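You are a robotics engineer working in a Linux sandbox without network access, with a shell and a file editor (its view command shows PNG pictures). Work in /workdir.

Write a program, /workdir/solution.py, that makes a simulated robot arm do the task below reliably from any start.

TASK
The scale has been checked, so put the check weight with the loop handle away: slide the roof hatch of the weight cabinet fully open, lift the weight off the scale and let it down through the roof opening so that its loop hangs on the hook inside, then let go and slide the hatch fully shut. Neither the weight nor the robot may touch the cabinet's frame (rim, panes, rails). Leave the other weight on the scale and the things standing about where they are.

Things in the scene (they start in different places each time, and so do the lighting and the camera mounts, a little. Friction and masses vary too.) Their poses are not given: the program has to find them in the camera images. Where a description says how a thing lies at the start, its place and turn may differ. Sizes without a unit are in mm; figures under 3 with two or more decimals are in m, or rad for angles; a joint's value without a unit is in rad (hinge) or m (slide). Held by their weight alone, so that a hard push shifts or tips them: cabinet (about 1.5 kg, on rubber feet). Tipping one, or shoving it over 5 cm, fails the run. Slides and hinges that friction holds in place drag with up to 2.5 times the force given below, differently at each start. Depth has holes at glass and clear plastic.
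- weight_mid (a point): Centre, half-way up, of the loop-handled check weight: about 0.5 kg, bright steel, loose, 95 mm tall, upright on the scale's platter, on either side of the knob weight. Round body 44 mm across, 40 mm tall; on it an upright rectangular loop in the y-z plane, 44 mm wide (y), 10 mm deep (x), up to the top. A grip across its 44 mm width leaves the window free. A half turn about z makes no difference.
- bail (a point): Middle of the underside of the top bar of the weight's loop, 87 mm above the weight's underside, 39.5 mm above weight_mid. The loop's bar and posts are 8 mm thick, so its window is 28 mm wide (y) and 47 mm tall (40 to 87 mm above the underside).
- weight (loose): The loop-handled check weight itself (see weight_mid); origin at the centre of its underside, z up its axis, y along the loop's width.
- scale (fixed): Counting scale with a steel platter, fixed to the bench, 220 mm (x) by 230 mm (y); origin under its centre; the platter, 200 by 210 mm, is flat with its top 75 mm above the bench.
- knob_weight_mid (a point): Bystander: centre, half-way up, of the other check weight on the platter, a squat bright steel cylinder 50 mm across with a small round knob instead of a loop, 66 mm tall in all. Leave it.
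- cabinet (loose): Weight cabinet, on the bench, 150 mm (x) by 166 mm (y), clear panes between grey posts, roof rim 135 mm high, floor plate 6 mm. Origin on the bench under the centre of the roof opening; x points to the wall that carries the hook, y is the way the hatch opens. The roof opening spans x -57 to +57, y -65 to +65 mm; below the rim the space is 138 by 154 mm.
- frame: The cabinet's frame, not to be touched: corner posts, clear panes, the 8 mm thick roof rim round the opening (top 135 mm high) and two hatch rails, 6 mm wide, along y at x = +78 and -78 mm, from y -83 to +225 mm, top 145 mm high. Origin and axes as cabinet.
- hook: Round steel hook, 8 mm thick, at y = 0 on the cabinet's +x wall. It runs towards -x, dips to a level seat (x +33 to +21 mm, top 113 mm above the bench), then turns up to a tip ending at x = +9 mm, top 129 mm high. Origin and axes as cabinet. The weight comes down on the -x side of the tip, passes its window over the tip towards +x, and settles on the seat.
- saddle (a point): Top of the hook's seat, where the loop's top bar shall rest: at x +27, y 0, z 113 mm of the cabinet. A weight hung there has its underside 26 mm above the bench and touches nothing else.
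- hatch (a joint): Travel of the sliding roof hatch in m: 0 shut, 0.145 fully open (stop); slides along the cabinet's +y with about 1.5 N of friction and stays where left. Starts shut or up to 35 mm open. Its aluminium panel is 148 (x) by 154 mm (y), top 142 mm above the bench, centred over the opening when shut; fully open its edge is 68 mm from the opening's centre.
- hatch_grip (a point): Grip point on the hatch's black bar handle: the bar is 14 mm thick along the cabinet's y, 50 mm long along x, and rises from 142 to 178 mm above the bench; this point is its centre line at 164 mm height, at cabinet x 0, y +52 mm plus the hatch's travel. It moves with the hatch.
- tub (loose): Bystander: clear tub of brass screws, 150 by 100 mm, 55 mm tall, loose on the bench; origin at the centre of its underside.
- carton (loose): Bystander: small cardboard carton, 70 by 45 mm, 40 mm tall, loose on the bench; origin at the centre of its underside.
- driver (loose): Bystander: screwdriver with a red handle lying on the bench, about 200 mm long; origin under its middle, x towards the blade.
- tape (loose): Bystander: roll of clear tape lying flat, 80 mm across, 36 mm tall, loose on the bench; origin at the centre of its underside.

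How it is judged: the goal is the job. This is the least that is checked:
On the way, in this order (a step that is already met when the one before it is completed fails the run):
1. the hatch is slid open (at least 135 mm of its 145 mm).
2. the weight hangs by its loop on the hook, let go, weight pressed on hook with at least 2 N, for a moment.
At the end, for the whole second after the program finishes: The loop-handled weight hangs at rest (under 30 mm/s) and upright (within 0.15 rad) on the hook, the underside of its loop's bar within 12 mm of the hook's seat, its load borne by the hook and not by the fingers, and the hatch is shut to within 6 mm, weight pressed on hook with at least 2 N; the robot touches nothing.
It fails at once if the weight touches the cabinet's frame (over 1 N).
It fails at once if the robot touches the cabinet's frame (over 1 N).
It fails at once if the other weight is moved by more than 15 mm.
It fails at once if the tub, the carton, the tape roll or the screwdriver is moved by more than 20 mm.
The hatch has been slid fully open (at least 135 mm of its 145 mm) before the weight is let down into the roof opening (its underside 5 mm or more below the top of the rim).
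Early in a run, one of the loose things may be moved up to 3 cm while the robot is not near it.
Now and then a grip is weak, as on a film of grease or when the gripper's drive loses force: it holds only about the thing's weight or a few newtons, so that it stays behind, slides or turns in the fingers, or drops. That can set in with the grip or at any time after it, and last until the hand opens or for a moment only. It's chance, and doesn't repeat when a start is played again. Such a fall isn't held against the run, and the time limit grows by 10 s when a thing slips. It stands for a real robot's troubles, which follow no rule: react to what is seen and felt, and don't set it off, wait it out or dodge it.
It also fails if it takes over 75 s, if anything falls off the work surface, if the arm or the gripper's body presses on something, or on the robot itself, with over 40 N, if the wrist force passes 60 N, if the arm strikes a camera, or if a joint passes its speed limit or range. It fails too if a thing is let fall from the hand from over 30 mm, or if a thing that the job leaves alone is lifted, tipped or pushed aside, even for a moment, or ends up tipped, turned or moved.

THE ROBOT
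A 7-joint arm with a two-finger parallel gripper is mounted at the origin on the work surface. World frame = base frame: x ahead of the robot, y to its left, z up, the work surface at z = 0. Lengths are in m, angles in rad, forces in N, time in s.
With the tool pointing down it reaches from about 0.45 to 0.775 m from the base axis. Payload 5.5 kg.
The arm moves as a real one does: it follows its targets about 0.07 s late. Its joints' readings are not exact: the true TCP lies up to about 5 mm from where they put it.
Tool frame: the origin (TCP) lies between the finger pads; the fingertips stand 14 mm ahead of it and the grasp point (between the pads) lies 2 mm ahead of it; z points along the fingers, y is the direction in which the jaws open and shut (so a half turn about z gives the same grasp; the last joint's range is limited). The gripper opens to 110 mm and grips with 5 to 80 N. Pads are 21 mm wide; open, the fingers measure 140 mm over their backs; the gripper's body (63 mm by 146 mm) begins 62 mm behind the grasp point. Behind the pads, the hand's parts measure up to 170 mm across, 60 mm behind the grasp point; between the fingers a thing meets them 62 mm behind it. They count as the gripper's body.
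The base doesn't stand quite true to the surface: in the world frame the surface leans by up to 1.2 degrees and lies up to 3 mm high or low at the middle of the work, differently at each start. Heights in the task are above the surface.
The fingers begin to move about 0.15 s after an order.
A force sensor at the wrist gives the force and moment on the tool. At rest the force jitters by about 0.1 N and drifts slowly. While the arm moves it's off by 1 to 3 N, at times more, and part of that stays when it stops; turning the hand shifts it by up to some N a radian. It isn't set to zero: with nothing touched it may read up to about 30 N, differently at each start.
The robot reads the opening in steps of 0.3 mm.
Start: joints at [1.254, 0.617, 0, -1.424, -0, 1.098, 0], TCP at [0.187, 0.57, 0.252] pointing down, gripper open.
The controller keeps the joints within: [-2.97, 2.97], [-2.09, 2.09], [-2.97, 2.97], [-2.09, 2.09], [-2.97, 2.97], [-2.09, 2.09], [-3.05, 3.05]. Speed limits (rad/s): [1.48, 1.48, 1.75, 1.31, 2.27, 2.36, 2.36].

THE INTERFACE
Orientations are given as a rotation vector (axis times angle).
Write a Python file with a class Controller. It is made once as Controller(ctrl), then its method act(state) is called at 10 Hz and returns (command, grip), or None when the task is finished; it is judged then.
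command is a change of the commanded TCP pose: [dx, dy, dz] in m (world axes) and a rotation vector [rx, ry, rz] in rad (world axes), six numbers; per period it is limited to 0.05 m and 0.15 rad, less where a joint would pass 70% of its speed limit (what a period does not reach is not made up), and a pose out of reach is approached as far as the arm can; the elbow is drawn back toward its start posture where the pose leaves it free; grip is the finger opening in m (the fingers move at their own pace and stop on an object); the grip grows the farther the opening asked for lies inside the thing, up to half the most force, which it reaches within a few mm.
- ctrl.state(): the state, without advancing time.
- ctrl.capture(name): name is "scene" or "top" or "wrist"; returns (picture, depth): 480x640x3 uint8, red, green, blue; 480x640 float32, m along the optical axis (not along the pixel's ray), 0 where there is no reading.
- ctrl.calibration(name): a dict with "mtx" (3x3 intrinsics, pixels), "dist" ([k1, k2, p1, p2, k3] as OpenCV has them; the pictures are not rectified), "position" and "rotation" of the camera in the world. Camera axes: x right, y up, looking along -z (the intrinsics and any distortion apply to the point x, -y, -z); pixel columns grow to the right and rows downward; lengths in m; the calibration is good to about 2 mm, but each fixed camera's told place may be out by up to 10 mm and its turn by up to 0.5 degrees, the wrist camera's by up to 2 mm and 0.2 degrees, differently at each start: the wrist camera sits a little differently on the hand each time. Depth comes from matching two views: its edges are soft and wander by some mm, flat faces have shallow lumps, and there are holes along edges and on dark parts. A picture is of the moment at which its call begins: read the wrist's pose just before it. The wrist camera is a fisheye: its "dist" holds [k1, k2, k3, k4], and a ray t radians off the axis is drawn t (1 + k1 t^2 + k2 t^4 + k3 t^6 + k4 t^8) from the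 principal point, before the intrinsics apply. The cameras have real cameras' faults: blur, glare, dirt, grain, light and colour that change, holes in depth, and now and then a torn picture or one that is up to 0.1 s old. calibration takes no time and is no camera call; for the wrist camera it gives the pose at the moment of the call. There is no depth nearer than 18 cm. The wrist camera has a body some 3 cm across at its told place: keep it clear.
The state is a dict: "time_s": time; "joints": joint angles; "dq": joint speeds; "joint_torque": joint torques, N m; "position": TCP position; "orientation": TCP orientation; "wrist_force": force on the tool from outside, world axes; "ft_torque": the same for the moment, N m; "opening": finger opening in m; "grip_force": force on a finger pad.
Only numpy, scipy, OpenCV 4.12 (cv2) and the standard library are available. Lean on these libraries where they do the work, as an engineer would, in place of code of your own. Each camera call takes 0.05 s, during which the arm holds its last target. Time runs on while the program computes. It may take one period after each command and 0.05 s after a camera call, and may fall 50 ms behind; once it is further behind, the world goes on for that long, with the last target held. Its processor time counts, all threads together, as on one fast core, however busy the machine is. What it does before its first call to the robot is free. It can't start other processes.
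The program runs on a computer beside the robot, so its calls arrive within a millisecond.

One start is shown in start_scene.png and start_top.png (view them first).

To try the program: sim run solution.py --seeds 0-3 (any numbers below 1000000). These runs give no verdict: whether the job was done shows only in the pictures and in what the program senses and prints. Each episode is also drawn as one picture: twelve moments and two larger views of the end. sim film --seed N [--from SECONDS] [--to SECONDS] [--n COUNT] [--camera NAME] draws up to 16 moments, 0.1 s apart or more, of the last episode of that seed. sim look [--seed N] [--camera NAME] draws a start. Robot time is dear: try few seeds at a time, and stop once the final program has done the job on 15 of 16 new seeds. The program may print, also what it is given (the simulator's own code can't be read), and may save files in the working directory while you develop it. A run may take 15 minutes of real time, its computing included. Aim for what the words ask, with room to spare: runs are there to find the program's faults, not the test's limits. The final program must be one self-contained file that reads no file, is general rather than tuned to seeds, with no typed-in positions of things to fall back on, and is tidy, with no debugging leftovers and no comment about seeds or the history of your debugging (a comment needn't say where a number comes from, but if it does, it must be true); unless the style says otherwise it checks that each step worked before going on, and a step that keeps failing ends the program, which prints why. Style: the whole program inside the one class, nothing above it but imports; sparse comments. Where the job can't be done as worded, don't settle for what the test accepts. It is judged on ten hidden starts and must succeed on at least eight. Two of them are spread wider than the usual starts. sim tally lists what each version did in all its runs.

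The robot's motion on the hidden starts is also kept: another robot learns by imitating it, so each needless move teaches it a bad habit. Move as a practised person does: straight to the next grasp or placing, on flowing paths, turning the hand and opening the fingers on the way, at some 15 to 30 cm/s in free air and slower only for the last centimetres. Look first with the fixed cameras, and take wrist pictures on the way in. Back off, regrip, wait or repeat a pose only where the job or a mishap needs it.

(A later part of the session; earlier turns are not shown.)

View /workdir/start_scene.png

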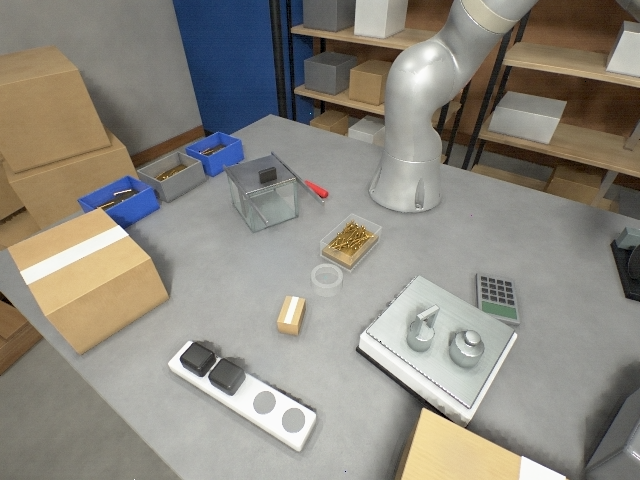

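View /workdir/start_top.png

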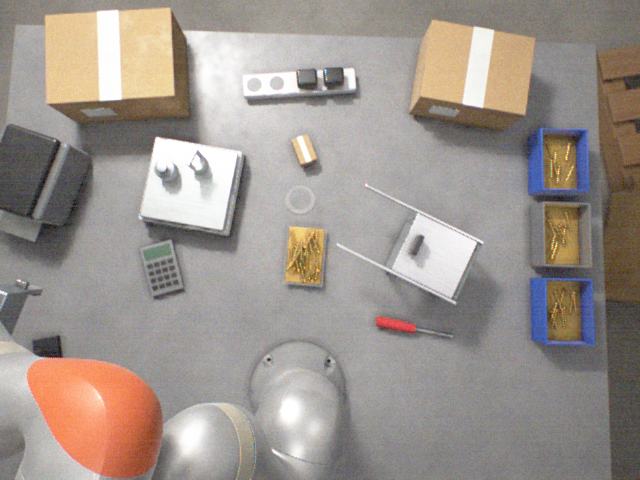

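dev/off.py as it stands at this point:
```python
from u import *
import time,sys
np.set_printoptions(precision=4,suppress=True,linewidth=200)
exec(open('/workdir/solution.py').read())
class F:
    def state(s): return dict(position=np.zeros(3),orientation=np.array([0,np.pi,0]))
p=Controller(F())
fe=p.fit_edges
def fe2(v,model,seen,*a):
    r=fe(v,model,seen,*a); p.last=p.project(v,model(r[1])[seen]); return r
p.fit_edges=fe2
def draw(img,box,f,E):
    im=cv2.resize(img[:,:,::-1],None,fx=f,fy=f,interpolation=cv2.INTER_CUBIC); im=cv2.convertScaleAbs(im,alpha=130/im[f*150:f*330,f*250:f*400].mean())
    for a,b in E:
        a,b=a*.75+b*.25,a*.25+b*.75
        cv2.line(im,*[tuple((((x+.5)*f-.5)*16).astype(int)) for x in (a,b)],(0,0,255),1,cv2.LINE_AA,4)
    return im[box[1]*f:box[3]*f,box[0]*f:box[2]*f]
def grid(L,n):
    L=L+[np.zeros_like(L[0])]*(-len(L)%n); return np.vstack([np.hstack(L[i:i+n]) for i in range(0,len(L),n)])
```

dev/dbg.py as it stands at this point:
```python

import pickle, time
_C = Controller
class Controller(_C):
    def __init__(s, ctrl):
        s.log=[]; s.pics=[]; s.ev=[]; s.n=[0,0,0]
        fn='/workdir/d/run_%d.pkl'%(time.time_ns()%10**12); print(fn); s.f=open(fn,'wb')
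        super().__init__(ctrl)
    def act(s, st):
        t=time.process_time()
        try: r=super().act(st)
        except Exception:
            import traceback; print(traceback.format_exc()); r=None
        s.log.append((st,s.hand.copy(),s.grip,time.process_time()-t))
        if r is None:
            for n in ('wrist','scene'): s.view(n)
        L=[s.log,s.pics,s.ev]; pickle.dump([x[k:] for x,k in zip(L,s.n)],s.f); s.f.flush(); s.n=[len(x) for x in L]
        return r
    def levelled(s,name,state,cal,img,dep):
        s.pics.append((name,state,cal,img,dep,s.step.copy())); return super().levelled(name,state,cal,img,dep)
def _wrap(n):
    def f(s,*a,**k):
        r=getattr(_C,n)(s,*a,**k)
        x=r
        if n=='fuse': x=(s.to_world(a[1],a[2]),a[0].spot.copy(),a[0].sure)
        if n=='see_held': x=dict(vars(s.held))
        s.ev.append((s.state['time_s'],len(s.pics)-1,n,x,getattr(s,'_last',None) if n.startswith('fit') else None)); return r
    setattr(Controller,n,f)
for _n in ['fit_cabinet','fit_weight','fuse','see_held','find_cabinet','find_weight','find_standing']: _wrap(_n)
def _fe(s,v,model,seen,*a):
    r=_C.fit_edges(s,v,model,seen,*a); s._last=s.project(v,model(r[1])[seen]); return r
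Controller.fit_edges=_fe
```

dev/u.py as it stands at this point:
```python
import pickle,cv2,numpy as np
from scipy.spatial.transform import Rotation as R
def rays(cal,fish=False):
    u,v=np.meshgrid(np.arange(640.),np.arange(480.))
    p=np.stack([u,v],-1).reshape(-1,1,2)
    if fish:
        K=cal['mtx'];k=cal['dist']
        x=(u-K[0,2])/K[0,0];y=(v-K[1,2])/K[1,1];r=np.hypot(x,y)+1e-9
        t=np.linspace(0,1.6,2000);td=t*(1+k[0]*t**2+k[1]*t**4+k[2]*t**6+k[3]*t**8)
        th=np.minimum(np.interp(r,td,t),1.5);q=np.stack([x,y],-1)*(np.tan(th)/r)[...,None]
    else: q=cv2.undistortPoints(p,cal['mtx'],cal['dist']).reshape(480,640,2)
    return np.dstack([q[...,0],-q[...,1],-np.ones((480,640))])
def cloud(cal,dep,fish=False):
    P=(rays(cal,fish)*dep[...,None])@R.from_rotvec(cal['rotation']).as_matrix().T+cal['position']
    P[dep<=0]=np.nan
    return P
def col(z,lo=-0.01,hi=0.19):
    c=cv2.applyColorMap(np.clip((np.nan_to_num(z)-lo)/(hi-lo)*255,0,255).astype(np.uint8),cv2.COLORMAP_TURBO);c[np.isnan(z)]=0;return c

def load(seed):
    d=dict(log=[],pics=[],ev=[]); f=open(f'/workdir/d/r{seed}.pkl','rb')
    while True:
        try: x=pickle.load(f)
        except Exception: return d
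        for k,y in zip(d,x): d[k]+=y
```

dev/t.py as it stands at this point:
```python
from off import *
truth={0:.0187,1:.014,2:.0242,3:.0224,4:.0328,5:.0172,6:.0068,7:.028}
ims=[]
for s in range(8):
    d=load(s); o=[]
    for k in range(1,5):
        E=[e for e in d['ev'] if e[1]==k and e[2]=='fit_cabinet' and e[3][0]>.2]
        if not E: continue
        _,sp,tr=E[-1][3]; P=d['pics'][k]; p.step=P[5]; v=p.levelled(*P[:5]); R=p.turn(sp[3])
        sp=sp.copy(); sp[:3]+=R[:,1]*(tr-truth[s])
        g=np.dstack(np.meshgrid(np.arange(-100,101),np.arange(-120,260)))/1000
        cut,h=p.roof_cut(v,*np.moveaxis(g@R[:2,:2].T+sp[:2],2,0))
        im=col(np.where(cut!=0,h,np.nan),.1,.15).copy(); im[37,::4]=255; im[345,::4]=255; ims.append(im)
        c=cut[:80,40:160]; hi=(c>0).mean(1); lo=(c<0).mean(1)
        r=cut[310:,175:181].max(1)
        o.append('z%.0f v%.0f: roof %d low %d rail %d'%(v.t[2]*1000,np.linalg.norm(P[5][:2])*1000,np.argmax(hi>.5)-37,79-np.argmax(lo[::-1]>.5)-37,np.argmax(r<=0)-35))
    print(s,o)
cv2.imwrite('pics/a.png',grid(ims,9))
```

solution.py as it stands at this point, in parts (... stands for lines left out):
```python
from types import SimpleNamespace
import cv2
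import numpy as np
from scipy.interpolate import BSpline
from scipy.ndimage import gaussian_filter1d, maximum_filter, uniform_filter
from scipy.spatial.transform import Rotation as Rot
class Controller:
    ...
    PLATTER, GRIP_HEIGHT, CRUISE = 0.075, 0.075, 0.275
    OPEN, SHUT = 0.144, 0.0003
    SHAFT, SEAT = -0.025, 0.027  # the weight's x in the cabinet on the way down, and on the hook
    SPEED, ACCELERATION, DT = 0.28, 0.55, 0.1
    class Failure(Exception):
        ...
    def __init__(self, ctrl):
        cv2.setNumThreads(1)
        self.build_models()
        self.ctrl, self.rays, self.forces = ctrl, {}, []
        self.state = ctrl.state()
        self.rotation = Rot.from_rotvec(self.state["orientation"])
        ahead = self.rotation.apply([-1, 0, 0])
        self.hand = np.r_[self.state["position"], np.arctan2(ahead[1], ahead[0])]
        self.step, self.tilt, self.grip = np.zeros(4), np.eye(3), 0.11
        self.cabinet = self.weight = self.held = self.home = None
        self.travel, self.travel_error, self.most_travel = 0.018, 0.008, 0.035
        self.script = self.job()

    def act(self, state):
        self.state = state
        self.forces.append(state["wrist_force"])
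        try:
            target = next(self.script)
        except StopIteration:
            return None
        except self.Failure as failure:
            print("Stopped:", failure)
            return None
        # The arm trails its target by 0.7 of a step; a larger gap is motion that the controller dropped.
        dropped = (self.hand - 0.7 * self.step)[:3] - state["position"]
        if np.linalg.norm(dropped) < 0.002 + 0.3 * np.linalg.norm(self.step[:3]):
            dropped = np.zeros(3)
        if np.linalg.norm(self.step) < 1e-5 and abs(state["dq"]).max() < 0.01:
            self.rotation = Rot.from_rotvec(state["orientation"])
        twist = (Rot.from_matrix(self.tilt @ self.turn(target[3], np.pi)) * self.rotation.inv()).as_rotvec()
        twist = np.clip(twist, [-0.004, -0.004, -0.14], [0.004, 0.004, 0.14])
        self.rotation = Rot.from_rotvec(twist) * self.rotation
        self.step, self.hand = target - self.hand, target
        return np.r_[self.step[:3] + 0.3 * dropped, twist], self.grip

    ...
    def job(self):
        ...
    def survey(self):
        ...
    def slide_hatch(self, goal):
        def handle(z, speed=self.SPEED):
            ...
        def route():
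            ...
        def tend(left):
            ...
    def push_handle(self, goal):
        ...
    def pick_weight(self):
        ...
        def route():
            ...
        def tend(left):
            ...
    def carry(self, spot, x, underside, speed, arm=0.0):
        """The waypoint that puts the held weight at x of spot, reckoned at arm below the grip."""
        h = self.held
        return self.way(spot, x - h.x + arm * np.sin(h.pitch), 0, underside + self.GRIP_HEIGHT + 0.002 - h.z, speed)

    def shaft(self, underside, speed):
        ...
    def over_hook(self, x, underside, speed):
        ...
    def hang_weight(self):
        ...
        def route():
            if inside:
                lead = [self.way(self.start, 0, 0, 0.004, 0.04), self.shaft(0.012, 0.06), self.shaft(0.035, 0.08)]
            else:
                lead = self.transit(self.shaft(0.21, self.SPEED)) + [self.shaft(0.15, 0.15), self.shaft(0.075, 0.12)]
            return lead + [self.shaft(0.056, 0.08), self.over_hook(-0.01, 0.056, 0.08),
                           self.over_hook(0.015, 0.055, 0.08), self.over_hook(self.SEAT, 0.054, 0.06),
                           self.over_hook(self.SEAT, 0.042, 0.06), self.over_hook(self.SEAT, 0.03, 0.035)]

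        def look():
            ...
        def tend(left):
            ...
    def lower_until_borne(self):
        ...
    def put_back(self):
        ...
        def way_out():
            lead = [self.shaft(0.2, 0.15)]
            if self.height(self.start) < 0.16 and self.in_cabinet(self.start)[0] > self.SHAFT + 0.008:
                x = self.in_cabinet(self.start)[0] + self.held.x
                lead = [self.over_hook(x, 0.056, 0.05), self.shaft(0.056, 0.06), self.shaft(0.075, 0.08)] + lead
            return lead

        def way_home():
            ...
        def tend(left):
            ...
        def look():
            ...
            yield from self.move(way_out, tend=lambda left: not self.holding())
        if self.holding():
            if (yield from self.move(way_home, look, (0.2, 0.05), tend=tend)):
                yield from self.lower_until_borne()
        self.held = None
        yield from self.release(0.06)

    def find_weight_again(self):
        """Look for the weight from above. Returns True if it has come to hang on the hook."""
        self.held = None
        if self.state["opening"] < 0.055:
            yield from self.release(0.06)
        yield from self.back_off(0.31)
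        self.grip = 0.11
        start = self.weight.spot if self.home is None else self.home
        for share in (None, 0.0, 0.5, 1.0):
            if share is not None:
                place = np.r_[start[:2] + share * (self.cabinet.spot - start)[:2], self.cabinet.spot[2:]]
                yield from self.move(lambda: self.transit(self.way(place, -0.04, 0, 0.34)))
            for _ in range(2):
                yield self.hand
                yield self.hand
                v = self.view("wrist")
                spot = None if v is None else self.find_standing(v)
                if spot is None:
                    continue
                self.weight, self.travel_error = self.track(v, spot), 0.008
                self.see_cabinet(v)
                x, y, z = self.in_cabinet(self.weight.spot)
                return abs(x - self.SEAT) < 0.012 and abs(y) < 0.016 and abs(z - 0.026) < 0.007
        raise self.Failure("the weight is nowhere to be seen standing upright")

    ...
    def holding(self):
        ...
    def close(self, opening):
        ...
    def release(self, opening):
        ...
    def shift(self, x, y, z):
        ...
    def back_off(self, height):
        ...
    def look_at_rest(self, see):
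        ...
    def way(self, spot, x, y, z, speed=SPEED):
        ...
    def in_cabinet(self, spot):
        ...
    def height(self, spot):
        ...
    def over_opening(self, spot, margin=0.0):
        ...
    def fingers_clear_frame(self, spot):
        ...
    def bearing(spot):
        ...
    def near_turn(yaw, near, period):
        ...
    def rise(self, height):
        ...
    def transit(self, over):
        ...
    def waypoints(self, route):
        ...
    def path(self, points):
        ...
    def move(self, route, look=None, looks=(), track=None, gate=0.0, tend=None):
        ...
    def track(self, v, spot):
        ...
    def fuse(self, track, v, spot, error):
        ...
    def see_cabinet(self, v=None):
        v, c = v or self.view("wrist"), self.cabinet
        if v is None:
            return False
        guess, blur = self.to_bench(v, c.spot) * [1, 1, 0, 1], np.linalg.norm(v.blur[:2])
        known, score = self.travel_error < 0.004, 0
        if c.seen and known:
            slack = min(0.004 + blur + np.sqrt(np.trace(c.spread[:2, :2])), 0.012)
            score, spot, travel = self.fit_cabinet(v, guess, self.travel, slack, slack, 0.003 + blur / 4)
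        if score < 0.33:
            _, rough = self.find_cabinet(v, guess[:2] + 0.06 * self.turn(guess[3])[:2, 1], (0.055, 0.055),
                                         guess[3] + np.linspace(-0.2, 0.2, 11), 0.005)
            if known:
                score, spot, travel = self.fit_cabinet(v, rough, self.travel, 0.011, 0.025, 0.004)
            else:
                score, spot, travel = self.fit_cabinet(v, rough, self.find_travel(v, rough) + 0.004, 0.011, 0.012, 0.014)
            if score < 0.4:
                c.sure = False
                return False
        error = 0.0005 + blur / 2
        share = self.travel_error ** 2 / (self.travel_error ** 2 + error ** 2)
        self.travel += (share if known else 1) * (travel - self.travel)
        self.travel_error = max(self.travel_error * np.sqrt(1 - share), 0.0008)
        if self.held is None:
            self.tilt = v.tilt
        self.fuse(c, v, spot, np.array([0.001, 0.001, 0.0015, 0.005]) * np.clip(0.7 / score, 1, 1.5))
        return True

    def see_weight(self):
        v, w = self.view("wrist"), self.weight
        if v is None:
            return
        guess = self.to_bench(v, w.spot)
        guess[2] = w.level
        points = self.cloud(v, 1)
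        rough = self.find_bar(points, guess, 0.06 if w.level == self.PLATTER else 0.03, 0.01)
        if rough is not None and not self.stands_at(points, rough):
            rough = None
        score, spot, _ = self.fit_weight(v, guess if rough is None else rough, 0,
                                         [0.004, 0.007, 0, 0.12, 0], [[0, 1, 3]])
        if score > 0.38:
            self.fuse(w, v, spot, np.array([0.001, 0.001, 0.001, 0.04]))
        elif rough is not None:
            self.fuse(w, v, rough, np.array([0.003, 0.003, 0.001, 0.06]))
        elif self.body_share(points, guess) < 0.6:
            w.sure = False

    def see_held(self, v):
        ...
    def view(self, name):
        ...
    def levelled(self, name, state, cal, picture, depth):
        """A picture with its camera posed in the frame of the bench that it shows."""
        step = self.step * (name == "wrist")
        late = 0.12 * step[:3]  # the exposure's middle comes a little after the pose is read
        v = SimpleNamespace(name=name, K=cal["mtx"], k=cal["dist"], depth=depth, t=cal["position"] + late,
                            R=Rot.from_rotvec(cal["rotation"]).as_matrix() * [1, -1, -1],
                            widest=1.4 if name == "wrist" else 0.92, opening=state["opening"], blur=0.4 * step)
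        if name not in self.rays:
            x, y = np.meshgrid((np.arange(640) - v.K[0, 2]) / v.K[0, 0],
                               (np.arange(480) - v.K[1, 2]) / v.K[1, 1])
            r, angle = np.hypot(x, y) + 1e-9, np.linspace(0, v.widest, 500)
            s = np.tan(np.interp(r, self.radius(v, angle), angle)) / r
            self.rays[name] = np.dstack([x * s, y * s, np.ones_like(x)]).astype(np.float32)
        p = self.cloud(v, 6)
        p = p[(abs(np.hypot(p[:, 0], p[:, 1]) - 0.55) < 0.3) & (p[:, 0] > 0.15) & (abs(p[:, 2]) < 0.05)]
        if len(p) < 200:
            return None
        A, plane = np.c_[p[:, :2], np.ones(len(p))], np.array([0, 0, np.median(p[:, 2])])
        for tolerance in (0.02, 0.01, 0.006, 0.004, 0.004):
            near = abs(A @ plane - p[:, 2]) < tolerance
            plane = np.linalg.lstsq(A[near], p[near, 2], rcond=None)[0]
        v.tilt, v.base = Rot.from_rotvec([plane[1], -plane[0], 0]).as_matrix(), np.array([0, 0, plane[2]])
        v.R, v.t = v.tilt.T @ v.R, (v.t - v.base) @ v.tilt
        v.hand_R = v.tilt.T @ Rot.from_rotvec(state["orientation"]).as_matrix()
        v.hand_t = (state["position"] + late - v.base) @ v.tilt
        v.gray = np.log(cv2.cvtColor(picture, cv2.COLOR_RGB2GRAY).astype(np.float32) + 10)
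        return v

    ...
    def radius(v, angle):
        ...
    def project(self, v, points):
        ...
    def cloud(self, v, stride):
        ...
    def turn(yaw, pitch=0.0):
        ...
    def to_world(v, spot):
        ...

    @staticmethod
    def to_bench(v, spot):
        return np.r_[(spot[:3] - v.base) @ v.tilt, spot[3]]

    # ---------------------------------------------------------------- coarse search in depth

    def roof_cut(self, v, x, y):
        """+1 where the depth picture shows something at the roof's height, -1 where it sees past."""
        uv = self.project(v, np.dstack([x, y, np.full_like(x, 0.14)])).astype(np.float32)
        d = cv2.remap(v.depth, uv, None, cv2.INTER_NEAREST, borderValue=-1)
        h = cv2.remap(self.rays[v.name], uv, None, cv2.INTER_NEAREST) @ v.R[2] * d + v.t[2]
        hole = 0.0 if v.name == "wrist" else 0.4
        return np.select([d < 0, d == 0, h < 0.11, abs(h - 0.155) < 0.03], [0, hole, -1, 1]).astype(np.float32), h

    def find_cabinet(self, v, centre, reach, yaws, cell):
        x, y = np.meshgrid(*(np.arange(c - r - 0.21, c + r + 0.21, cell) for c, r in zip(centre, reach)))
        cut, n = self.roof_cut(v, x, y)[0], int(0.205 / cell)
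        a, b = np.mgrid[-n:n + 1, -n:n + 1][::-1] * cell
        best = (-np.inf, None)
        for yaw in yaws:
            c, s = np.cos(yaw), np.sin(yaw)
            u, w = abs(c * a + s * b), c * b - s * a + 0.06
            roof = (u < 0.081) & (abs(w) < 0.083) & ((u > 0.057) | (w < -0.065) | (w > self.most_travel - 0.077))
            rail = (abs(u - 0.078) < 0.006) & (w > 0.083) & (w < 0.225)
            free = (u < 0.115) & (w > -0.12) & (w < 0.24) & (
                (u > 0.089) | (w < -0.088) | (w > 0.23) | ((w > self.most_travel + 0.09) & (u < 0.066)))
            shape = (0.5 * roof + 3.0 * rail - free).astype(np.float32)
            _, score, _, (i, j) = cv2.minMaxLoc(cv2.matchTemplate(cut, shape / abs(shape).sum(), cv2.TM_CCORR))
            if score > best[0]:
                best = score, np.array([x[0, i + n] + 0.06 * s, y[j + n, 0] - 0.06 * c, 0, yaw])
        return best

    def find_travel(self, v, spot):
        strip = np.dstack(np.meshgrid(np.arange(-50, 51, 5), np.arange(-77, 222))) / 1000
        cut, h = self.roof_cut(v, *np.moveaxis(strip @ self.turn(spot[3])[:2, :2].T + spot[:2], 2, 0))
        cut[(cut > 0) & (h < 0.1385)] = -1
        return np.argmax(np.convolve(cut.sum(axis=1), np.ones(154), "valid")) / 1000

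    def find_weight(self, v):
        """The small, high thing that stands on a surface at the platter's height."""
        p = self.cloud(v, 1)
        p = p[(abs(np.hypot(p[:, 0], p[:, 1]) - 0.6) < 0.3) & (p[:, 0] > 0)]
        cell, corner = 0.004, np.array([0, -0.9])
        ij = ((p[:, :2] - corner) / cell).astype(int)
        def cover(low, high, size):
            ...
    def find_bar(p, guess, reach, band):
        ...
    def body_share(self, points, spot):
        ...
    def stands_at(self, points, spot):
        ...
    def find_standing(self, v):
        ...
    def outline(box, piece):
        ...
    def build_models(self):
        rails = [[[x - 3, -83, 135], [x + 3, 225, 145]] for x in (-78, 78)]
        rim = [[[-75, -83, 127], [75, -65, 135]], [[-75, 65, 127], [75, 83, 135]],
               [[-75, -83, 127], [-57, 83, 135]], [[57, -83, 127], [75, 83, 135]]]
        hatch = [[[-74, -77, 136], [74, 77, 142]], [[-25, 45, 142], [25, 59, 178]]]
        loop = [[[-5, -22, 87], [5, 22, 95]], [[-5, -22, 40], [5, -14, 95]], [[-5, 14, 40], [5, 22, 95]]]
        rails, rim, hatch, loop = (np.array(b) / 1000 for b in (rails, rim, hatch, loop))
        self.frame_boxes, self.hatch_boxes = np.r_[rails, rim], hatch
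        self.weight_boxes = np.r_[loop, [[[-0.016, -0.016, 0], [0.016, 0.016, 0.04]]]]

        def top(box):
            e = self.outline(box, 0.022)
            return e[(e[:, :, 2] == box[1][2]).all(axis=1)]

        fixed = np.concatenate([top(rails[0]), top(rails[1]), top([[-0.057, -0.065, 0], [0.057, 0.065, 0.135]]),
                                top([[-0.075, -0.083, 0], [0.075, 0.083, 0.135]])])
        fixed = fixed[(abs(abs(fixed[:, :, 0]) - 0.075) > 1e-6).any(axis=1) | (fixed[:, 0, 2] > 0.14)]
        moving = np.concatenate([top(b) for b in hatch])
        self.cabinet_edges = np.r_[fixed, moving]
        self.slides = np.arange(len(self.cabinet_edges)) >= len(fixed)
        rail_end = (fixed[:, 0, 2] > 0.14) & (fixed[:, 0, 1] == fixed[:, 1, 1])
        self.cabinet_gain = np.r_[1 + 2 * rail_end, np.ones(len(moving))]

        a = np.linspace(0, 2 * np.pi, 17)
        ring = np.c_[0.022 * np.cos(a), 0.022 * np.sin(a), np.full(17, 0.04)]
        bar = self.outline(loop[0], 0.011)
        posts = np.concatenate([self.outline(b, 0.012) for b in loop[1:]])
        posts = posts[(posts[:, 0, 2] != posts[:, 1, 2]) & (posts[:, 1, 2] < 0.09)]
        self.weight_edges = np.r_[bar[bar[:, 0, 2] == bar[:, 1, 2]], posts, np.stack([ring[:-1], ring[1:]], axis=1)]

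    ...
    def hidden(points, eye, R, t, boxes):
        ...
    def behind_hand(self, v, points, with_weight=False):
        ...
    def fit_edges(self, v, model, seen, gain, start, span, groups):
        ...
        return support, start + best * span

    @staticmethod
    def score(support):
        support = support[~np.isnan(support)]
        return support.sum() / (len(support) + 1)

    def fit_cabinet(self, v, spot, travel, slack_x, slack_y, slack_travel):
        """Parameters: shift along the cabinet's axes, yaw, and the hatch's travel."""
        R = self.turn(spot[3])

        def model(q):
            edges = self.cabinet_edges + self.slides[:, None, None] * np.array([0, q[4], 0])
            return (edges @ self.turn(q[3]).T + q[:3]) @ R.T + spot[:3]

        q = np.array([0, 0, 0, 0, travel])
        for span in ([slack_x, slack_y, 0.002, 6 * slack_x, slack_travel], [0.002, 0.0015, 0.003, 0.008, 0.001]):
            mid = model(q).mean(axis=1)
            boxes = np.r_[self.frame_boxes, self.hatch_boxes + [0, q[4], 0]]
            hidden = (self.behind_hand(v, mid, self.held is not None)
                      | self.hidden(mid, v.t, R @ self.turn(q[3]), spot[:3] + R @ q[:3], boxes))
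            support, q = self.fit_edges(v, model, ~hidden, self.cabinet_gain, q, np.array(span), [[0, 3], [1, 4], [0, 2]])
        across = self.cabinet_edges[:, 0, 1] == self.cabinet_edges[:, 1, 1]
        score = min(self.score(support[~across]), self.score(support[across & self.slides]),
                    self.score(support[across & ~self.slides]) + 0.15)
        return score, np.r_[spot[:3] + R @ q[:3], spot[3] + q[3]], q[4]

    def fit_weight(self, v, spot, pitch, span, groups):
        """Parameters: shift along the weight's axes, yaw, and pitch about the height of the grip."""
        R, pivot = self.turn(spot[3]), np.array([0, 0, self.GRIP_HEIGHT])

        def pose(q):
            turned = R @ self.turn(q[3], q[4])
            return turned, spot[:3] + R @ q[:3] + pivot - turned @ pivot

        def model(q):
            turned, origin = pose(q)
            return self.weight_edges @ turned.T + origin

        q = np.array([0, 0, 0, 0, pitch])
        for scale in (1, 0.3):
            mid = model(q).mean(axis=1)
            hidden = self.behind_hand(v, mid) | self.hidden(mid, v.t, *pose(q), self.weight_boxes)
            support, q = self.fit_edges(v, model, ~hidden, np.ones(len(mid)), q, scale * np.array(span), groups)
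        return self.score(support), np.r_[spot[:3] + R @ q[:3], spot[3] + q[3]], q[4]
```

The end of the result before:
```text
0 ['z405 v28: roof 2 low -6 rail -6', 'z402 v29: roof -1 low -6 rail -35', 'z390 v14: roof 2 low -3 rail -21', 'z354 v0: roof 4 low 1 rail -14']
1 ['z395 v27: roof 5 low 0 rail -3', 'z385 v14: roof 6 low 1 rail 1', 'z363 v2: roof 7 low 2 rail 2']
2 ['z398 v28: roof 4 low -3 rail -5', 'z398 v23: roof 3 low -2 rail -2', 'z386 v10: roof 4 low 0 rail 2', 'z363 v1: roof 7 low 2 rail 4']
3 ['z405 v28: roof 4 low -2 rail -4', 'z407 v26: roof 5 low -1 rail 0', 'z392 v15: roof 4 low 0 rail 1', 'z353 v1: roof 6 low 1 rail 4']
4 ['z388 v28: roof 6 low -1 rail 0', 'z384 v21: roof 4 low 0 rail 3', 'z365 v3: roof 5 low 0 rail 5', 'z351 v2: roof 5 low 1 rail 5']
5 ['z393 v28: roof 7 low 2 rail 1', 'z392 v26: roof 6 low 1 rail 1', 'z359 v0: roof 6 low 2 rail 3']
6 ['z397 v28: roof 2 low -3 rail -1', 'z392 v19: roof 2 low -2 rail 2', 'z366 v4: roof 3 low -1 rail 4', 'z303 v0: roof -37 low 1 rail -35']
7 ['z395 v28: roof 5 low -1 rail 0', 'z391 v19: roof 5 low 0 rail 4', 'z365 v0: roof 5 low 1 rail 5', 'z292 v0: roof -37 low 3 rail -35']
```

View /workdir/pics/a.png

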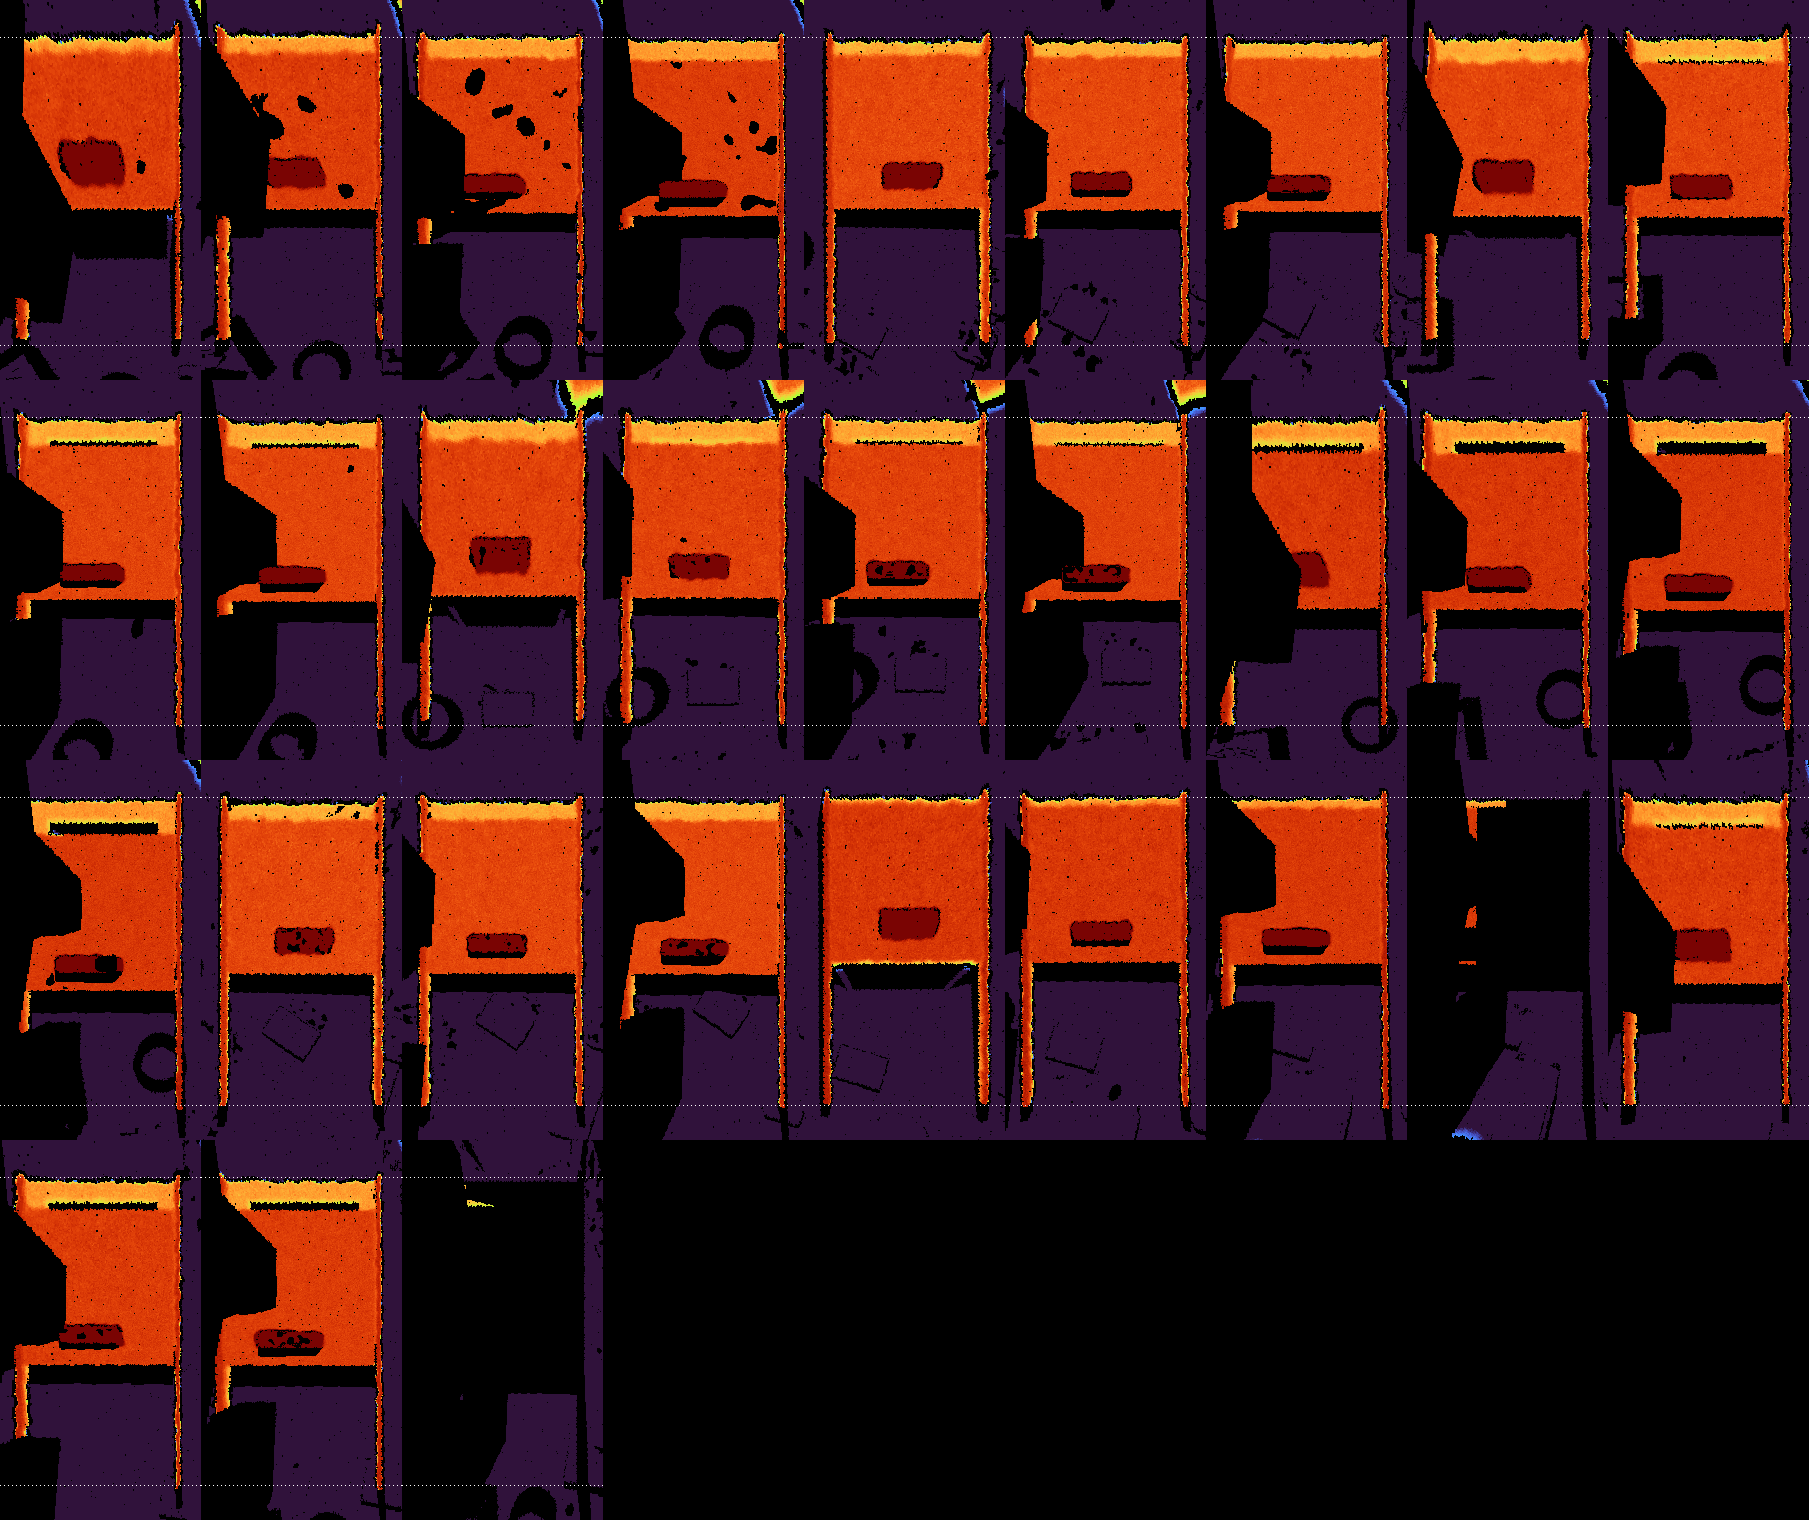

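```bash
cd /workdir; python3 - <<'E'
s=open('/workdir/dev/percep.py').read()
s=s.replace("""        late = 0.12 * step[:3]  # the exposure's middle comes a little after the pose is read
""","").replace('cal["position"] + late','cal["position"]').replace('state["position"] + late','state["position"]')
s=s.replace("""        v.gray =""","""        v.late = 0.12 * step * [1, 1, 1, 0]  # the colour picture's exposure ends after the pose is read
        v.gray =""")
s=s.replace('''    def roof_cut(self, v, x, y):
        """+1 where the depth picture shows something at the roof's height, -1 where it sees past."""
        uv = self.project(v, np.dstack([x, y, np.full_like(x, 0.14)])).astype(np.float32)
        d = cv2.remap(v.depth, uv, None, cv2.INTER_NEAREST, borderValue=-1)
        h = cv2.remap(self.rays[v.name], uv, None, cv2.INTER_NEAREST) @ v.R[2] * d + v.t[2]
        hole = 0.0 if v.name == "wrist" else 0.4
        return np.select([d < 0, d == 0, h < 0.11, abs(h - 0.155) < 0.03], [0, hole, -1, 1]).astype(np.float32), h
''','''    def heights(self, v, points):
        """The height of what the depth picture shows along the rays through a grid of points."""
        uv = self.project(v, points).astype(np.float32)
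        d = cv2.remap(v.depth, uv, None, cv2.INTER_NEAREST)
        h = cv2.remap(self.rays[v.name], uv, None, cv2.INTER_NEAREST) @ v.R[2] * d + v.t[2]
        return np.where(d > 0, h, np.nan)

    def grid(self, spot, x, y, z):
        x, y = np.meshgrid(x, y)
        return np.dstack([x, y, np.full_like(x, z)]) / 1000 @ self.turn(spot[3]).T + [*spot[:2], 0]
''')
s=s.replace("""        x, y = np.meshgrid(*(np.arange(c - r - 0.21, c + r + 0.21, cell) for c, r in zip(centre, reach)))
        cut, n = self.roof_cut(v, x, y)[0], int(0.205 / cell)
""",'''        """Match the roof and the rails to a level cut through the depth picture."""
        x, y = np.meshgrid(*(np.arange(c - r - 0.21, c + r + 0.21, cell) for c, r in zip(centre, reach)))
        h, n = self.heights(v, np.dstack([x, y, np.full_like(x, 0.14)])), int(0.205 / cell)
        hole = 0.0 if v.name == "wrist" else 0.4  # from afar the thin rails show as holes
        cut = np.select([np.isnan(h), h < 0.11, abs(h - 0.155) < 0.03], [hole, -1, 1]).astype(np.float32)
''')
a=s.index("    def find_travel"); b=s.index("    def find_weight")
s=s[:a]+'''    def snap_to_roof(self, v, spot):
        """Shift a cabinet spot to where depth shows the +x rail's and the -y rim's outer edges."""
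        def edge(h):
            past = (h < 0.12).mean(axis=1)
            step = np.convolve(past, np.r_[-np.ones(12), np.ones(5)][::-1] * -1 / np.r_[[5] * 5, [12] * 12], "valid")
            return np.argmax(step), step.max()
        return spot

'''+s[b:]
a=s.index("        def edge(h):"); b=s.index("    def find_weight")
s=s[:a]+'''        inward, spot, found = np.arange(-50, 51), spot.copy(), False
        for axis in (0, 1):
            if axis == 0:
                h = self.heights(v, self.grid(spot, 83 - inward, np.arange(-40, 60, 4), 145)).T
            else:
                h = self.heights(v, self.grid(spot, np.arange(-10, 50, 2), inward - 85, 135))
            past = np.r_[0, np.cumsum((h < 0.12).mean(axis=1))]
            step = (past[6:-10] - past[:-16]) / 6 - (past[16:] - past[6:-10]) / 10
            found = step.max() > 0.55
            if found:
                spot[:3] += self.turn(spot[3])[:, axis] * (2 * axis - 1) * inward[6 + np.argmax(step)] / 1000
        return spot, found

    def find_travel(self, v, spot):
        h = self.heights(v, self.grid(spot, np.arange(-50, 51, 5), np.arange(-77, 222), 142))
        on_hatch = (abs(h - 0.1425) < 0.004).sum(axis=1) - (h < 0.1385).sum(axis=1)
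        return np.argmax(np.convolve(on_hatch, np.ones(154), "valid")) / 1000

'''+s[b:]
a=s.index("    def fit_cabinet"); b=s.index("    def fit_weight")
s=s[:a]+'''    def fit_cabinet(self, v, spot, travel, slack):
        """Parameters: the frame's shift along its axes, its yaw, and the hatch's y."""
        R, origin = self.turn(spot[3]), (spot - v.late)[:3]

        def model(q):
            edges = self.cabinet_edges + self.slides[:, None, None] * np.array([0, q[4] - q[1], 0])
            return (edges @ self.turn(q[3]).T + q[:3]) @ R.T + origin

        q = np.array([0, 0, 0, 0, travel])
        for span in ([0.009, 0.002, 0.002, 0.06, slack], [0.002, 0.001, 0.003, 0.008, 0.001]):
            mid = model(q).mean(axis=1)
            boxes = np.r_[self.frame_boxes, self.hatch_boxes + [0, q[4] - q[1], 0]]
            hidden = (self.behind_hand(v, mid, self.held is not None)
                      | self.hidden(mid, v.t, R @ self.turn(q[3]), origin + R @ q[:3], boxes))
            support, q = self.fit_edges(v, model, ~hidden, self.cabinet_gain, q, np.array(span), [[0, 3], [4], [1], [0, 2]])
        across = self.cabinet_edges[:, 0, 1] == self.cabinet_edges[:, 1, 1]
        score = min(self.score(support[~across]), self.score(support[across & self.slides]))
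        return score, np.r_[spot[:2] + R[:2, :2] @ q[:2], 0, spot[3] + q[3]], q[4] - q[1]

'''+s[b:]
s=s.replace("np.r_[1 + 2 * rail_end,","np.r_[1 + 3 * rail_end,")
open('/workdir/dev/percep.py','w').write(s)

s=open('/workdir/dev/task.py').read()
a=s.index("        known, score = self.travel_error"); b=s.index("        error = 0.0005 + blur")
s=s[:a]+'''        known = self.travel_error < 0.004
        for search in (False, True)[not c.seen:]:
            if search:
                guess = self.find_cabinet(v, guess[:2] + 0.06 * self.turn(guess[3])[:2, 1], (0.055, 0.055),
                                          guess[3] + np.linspace(-0.2, 0.2, 11), 0.005)[1]
            rough, found = self.snap_to_roof(v, guess)
            travel = self.travel if known else self.find_travel(v, rough)
            score, spot, travel = self.fit_cabinet(v, rough, travel, 0.007 if known else 0.013)
            if score > 0.36 and (found or (known and not search)):
                break
        else:
            c.sure = False
            return False
'''+s[b:]
s=s.replace("error = 0.0005 + blur / 2","error = 0.0005 + blur / 4")
s=s.replace("""self.fit_weight(v, guess if rough is None else rough, 0,""","""self.fit_weight(v, (guess if rough is None else rough) - v.late, 0,""").replace("self.fuse(w, v, spot, np","self.fuse(w, v, spot + v.late, np")
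s=s.replace("x - h.x + arm","x + arm").replace("x = self.in_cabinet(self.start)[0] + self.held.x","x = self.in_cabinet(self.start)[0]").replace("self.SEAT, 0.03, 0.035","self.SEAT, 0.0305, 0.03")
open('/workdir/dev/task.py','w').write(s)
s=open('/workdir/dev/dbg.py').read()
s=s.replace("(name,state,cal,img,dep,s.step","(name,state,cal,cv2.imencode('.png',img,[16,0])[1] if 0 else img,(dep*10000).clip(0,65000).astype(np.uint16),s.step").replace("cv2.imencode('.png',img,[16,0])[1] if 0 else img","img")
open('/workdir/dev/dbg.py','w').write(s)
s=open('/workdir/dev/u.py').read()
s=s.replace("        for k,y in zip(d,x)","        x[1]=[P[:4]+((P[4]/10000).astype(np.float32) if P[4].dtype==np.uint16 else P[4],)+P[5:] for P in x[1]]\n        for k,y in zip(d,x)")
open('/workdir/dev/u.py','w').write(s)
E
cat dev/head.py dev/top.py dev/task.py dev/percep.py > solution.py
cat > dev/t.py <<'E'
from off import *
rng=np.random.default_rng(0)
for s in map(int,sys.argv[1:]):
    d=load(s); print('seed',s)
    for k in sorted({e[1] for e in d['ev'] if e[2]=='fit_cabinet'})[:14]:
        E=[e for e in d['ev'] if e[1]==k and e[2]=='fit_cabinet']; _,sp,tr=max((e[3] for e in E),key=lambda x:x[0])
        P=d['pics'][k]; p.step=P[5]; v=p.levelled(*P[:5]); p.held=1 if abs(P[1]['opening']-.0437)<.0005 else None
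        g=sp*[1,1,0,1]+np.r_[rng.uniform(-.02,.02,2),0,rng.uniform(-.02,.02)]
        r,f=p.snap_to_roof(v,g); t0=p.find_travel(v,r)
        sc,sp2,tr2=p.fit_cabinet(v,r,t0 if v.t[2]>.345 else tr,.013 if v.t[2]>.345 else .007)
        print(k,'z%.0f v%.0f'%(v.t[2]*1000,np.linalg.norm(P[5][:2])*1000),f,'snap',((r-sp2)[:3]@p.turn(r[3]))[:2].round(4)*1000,'t0 %.0f'%(t0*1000),'%.2f'%sc,p.to_world(v,sp2),'%.1f'%(tr2*1000))
E
python3 dev/t.py 0 1 2 3 4 5 6 7
```

```text
seed 0
1 z405 v28 True snap [-2.1 -1.3] t0 23 0.65 [ 0.5874 -0.3049 -0.0019  0.232 ] 21.0
2 z402 v29 True snap [-1.5  1.4] t0 20 0.62 [ 0.5881 -0.3064 -0.0013  0.2327] 21.8
3 z390 v14 True snap [-1.8  0.2] t0 20 0.80 [ 0.588  -0.3051 -0.0007  0.2321] 20.2
4 z354 v0 True snap [-1.5  0.4] t0 19 0.78 [ 0.5868 -0.3043 -0.0005  0.2279] 19.3
5 z290 v0 True snap [-2.5 -0.5] t0 1 0.63 [ 0.5865 -0.3043 -0.0004  0.2277] 18.6
6 z291 v0 True snap [-2.5 -1.9] t0 145 0.71 [ 0.5858 -0.3042 -0.0012  0.2276] 143.9
11 z411 v28 True snap [0.  1.8] t0 145 0.26 [ 0.5866 -0.3058 -0.0007  0.2248] 146.8
12 z404 v18 True snap [-0.7  0.2] t0 145 0.40 [ 0.587  -0.3044 -0.0001  0.2268] 143.6
13 z387 v3 True snap [-0.5  0.7] t0 144 0.50 [ 0.5872 -0.3043  0.0001  0.2269] 144.8
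14 z347 v25 True snap [-0.4 -0.6] t0 145 0.29 [ 0.5858 -0.3039 -0.0003  0.2253] 146.1
15 z349 v17 True snap [-1.1 -3.1] t0 145 0.67 [ 0.5857 -0.3032 -0.0012  0.2251] 146.7
16 z291 v0 True snap [-2.2 -1.8] t0 145 0.70 [ 0.5856 -0.3043 -0.0013  0.2269] 144.2
17 z290 v0 True snap [-1.9  0.3] t0 1 0.59 [ 0.5864 -0.3053 -0.0002  0.2265] 3.8
seed 1
1 z394 v28 True snap [-3.6 -3.4] t0 16 0.54 [ 0.6381 -0.1972 -0.001  -0.3036] 9.2
2 z395 v27 True snap [-3.   2.8] t0 14 0.52 [ 0.6372 -0.2026 -0.0008 -0.302 ] 13.9
3 z385 v14 True snap [-3.1  2.9] t0 15 0.51 [ 0.6371 -0.2031 -0.0006 -0.3049] 14.6
4 z363 v2 True snap [-1.3  1.6] t0 15 0.72 [ 0.6369 -0.2015 -0.0006 -0.3018] 13.8
5 z288 v0 True snap [-2.8  1. ] t0 0 0.51 [ 0.637  -0.2    -0.001  -0.3031] 13.6
6 z289 v0 True snap [-1.9 -0.7] t0 144 0.51 [ 0.6375 -0.196  -0.0018 -0.3035] 141.6
11 z407 v24 True snap [-2.4  3. ] t0 144 0.57 [ 0.6377 -0.2016  0.0001 -0.3034] 142.0
12 z399 v10 True snap [-1.1  0.2] t0 143 0.66 [ 0.6376 -0.1992  0.0003 -0.3098] 141.6
13 z375 v0 True snap [-0.5  1.5] t0 143 0.69 [ 0.6368 -0.1999 -0.     -0.3078] 144.0
14 z349 v23 True snap [-0.5 -2. ] t0 145 0.37 [ 0.6368 -0.1971 -0.0011 -0.3053] 145.9
15 z289 v0 True snap [-1.6 -1.9] t0 145 0.35 [ 0.6375 -0.1956 -0.0016 -0.3017] 143.1
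16 z289 v0 True snap [-1.9  2.5] t0 0 0.48 [ 0.6367 -0.2    -0.0009 -0.3071] 4.8
17 z289 v0 True snap [-1.2 -4.1] t0 0 0.42 [ 0.6384 -0.1939 -0.0009 -0.3049] 0.4
seed 2
1 z398 v28 True snap [-2.2  2.6] t0 28 0.65 [ 0.4693 -0.3411 -0.0037 -0.3421] 27.7
2 z398 v23 True snap [-1.8  2.3] t0 24 0.59 [ 0.4707 -0.3388 -0.0035 -0.3408] 24.6
3 z386 v10 True snap [-1.5  1.9] t0 23 0.71 [ 0.4708 -0.3381 -0.0035 -0.3415] 24.0
4 z363 v1 True snap [-1.7 -0.3] t0 25 0.77 [ 0.4701 -0.3371 -0.0036 -0.3428] 24.0
5 z288 v0 True snap [-2.5  2.2] t0 23 0.72 [ 0.4697 -0.3372 -0.0037 -0.3448] 24.3
6 z289 v0 True snap [-1.2  0.7] t0 145 0.69 [ 0.469  -0.3369 -0.0043 -0.3427] 144.4
11 z406 v24 True snap [-1.5  3.2] t0 143 0.33 [ 0.4701 -0.339  -0.0032 -0.3454] 144.1
12 z402 v17 True snap [-0.8  1.9] t0 143 0.49 [ 0.4706 -0.338  -0.0031 -0.346 ] 142.9
13 z371 v0 True snap [-1.8  2. ] t0 142 0.53 [ 0.4705 -0.3377 -0.0032 -0.3421] 145.1
14 z349 v23 True snap [-1.4 -1.2] t0 145 0.44 [ 0.4693 -0.335  -0.0037 -0.3456] 147.1
15 z290 v0 True snap [-2.5  2.5] t0 143 0.64 [ 0.4686 -0.3369 -0.0041 -0.3433] 144.6
16 z289 v0 True snap [-1.7  3.3] t0 0 0.64 [ 0.4693 -0.338  -0.0036 -0.3452] 0.9
seed 3
1 z405 v28 True snap [-0.4  1.9] t0 25 0.52 [ 0.6365 -0.1845  0.0015  0.2345] 22.5
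2 z407 v26 True snap [-1.7  4.2] t0 24 0.49 [ 0.6374 -0.1867  0.002   0.2319] 24.3
3 z392 v15 True snap [-1.7  1.1] t0 24 0.62 [ 0.6376 -0.1836  0.0022  0.232 ] 22.2
4 z353 v1 True snap [-2.   0.4] t0 23 0.74 [ 0.6366 -0.1834  0.0021  0.2337] 22.7
5 z289 v0 True snap [-2.2  2.1] t0 21 0.61 [ 0.6361 -0.184   0.0022  0.2331] 22.6
6 z289 v0 False snap [-1.4  0.9] t0 141 0.53 [ 0.634  -0.1794  0.0016  0.2338] 141.0
11 z406 v20 True snap [-1.3  3.1] t0 144 0.62 [ 0.6369 -0.1845  0.0026  0.227 ] 143.8
12 z401 v13 True snap [-1.5  2.6] t0 143 0.63 [ 0.6373 -0.1845  0.0028  0.2285] 145.1
13 z380 v1 True snap [-1.5  0.5] t0 143 0.65 [ 0.6369 -0.1829  0.0028  0.2294] 143.9
14 z350 v23 True snap [-1.8 -1.9] t0 145 0.42 [ 0.6347 -0.1815  0.0018  0.2313] 144.3
15 z290 v0 False snap [-1.9 -1. ] t0 130 0.06 [ 0.6308 -0.1665  0.0017  0.235 ] 144.1
16 z289 v0 True snap [-2.2  1.7] t0 0 0.56 [ 0.6361 -0.1839  0.0023  0.2316] 0.5
seed 4
1 z388 v28 True snap [-1.  -1.1] t0 34 0.40 [ 0.5817 -0.2485 -0.0017  0.3956] 31.5
2 z384 v21 True snap [-1.   1.4] t0 33 0.60 [ 0.5822 -0.25   -0.0014  0.3961] 33.4
3 z365 v3 True snap [-1.6 -0.9] t0 34 0.66 [ 0.5822 -0.2479 -0.0011  0.3929] 32.6
4 z351 v2 True snap [-1.3 -1.4] t0 34 0.71 [ 0.5817 -0.2477 -0.0012  0.3916] 32.6
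5 z292 v0 True snap [-1.8  2.5] t0 27 0.35 [ 0.5833 -0.2516 -0.0008  0.3928] 18.1
6 z289 v0 True snap [-1.6  3.6] t0 26 0.41 [ 0.5834 -0.2521 -0.0007  0.3922] 19.8
7 z289 v0 True snap [-1.9 -0.5] t0 25 0.52 [ 0.5816 -0.2483 -0.0007  0.3926] 20.7
8 z289 v0 True snap [-1.6 -0.5] t0 25 0.54 [ 0.5815 -0.2483 -0.0007  0.3918] 20.7
9 z399 v0 True snap [-1.2 -1.2] t0 34 0.78 [ 0.5818 -0.2474 -0.0012  0.393 ] 32.3
10 z399 v1 True snap [-0.3 -1.4] t0 34 0.75 [ 0.5815 -0.2475 -0.0012  0.3936] 32.6
11 z361 v0 True snap [-1.3 -0.3] t0 33 0.73 [ 0.5815 -0.2479 -0.0011  0.3924] 32.7
12 z295 v0 True snap [-2.7 -0.5] t0 25 0.50 [ 0.5816 -0.2483 -0.0007  0.3928] 32.7
13 z290 v0 True snap [-1.6 -0.3] t0 26 0.29 [ 0.5815 -0.2482 -0.0007  0.3933] 26.0
14 z290 v0 True snap [-1.6 -0.7] t0 26 0.32 [ 0.5811 -0.2482 -0.0006  0.3909] 25.6
seed 5
1 z393 v28 True snap [-4.5  3.4] t0 19 0.49 [ 0.6459 -0.1323 -0.0015 -0.2066] 17.9
2 z392 v26 True snap [-5.4  0.3] t0 19 0.30 [ 0.648  -0.1306 -0.0015 -0.2034] 16.6
3 z359 v0 True snap [-1.3  1.6] t0 17 0.75 [ 0.6444 -0.1292 -0.0015 -0.2048] 16.6
4 z295 v0 True snap [2.5 2.8] t0 16 0.67 [ 0.6176 -0.1183 -0.0016 -0.2075] 17.3
5 z290 v0 False snap [3.  1.1] t0 0 0.05 [ 0.6627 -0.0948 -0.001  -0.4713] 18.5
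6 z290 v0 True snap [ 6.  -4.2] t0 6 0.17 [ 0.6307 -0.1108 -0.0014 -0.3494] 8.1
7 z290 v0 True snap [2.6 2.4] t0 0 0.71 [ 0.6174 -0.1183 -0.0017 -0.2081] 17.3
8 z290 v0 True snap [3.  1.8] t0 1 0.73 [ 0.6174 -0.1181 -0.0017 -0.2083] 17.1
9 z290 v0 True snap [2.3 2.7] t0 1 0.67 [ 0.6187 -0.119  -0.0017 -0.2011] 17.5
10 z290 v0 True snap [2.3 2.7] t0 0 0.70 [ 0.6175 -0.1184 -0.0016 -0.2078] 17.2
11 z290 v0 False snap [6.1 1.2] t0 1 0.09 [ 0.6299 -0.1106 -0.0014 -0.4396] 21.9
12 z290 v0 True snap [2.1 2.4] t0 0 0.70 [ 0.6174 -0.1182 -0.0016 -0.2073] 17.1
13 z397 v0 True snap [ 0.2 -0. ] t0 19 0.83 [ 0.6191 -0.1181 -0.001  -0.1977] 17.5
14 z397 v3 True snap [-0.7  1. ] t0 18 0.80 [ 0.6188 -0.1177 -0.001  -0.1983] 17.1
seed 6
1 z397 v28 True snap [-0.7 -1.7] t0 8 0.44 [ 0.6133 -0.2348 -0.0018 -0.2237] 6.9
2 z392 v19 True snap [-1.2 -0.4] t0 9 0.53 [ 0.614  -0.2358 -0.0014 -0.2241] 8.1
3 z366 v4 True snap [-0.4 -1.5] t0 9 0.62 [ 0.6133 -0.235  -0.0011 -0.2237] 7.5
4 z303 v0 True snap [-1.5 -0.5] t0 8 0.84 [ 0.6126 -0.2349 -0.0041 -0.2267] 7.2
5 z291 v0 True snap [-2.2  0.9] t0 0 0.69 [ 0.6127 -0.2353 -0.0006 -0.2264] 7.1
6 z291 v0 True snap [-2.2 -2.2] t0 145 0.66 [ 0.6124 -0.2338 -0.0013 -0.2223] 145.1
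13 z411 v23 True snap [-1.4  2.8] t0 145 0.34 [ 0.6134 -0.2359 -0.0011 -0.2311] 142.5
14 z399 v9 True snap [-0.7  2. ] t0 145 0.58 [ 0.6134 -0.2346 -0.0008 -0.226 ] 144.6
15 z374 v0 True snap [-0.3  0. ] t0 145 0.62 [ 0.6132 -0.2338 -0.0007 -0.2255] 145.8
18 z349 v16 True snap [-0.6 -3.9] t0 145 0.42 [ 0.6122 -0.2315 -0.0016 -0.2274] 146.8
19 z291 v0 True snap [-1.6 -1.3] t0 145 0.63 [ 0.6122 -0.2337 -0.0013 -0.2233] 145.2
20 z290 v0 True snap [-2.2  0.6] t0 0 0.64 [ 0.6129 -0.2335 -0.0005 -0.2262] 1.0
seed 7
1 z395 v28 True snap [-2.3  1.2] t0 30 0.54 [ 0.5773 -0.3539 -0.0032  0.1674] 29.7
2 z391 v19 True snap [-0.7  1.3] t0 30 0.59 [ 0.5773 -0.3539 -0.0029  0.1674] 28.7
3 z365 v0 True snap [-2.2 -0.4] t0 29 0.75 [ 0.5769 -0.3511 -0.0025  0.1692] 27.8
4 z292 v0 True snap [-2.5  0.9] t0 25 0.61 [ 0.5759 -0.3518 -0.0025  0.1655] 27.9
5 z290 v0 True snap [-1.9  0.3] t0 26 0.52 [ 0.5757 -0.3517 -0.0025  0.1632] 28.0
6 z290 v0 True snap [-1.4  1.6] t0 145 0.56 [ 0.5759 -0.3555 -0.0031  0.1654] 148.6
13 z408 v25 True snap [-0.5  2.5] t0 145 0.46 [ 0.576  -0.3535 -0.0025  0.1614] 142.2
14 z397 v11 True snap [-1.   1.8] t0 144 0.69 [ 0.5767 -0.3528 -0.0024  0.1636] 144.8
15 z375 v0 True snap [-1.8  1.9] t0 143 0.73 [ 0.5767 -0.3517 -0.0022  0.1653] 144.9
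18 z348 v16 True snap [-0.5 -3.6] t0 145 0.59 [ 0.5752 -0.3501 -0.0031  0.1646] 145.7
19 z291 v0 True snap [-1.9 -1. ] t0 145 0.59 [ 0.575  -0.3516 -0.003   0.1675] 144.7
20 z290 v0 True snap [-2.2  0.1] t0 0 0.57 [ 0.5754 -0.3511 -0.0023  0.1653] 1.8
```

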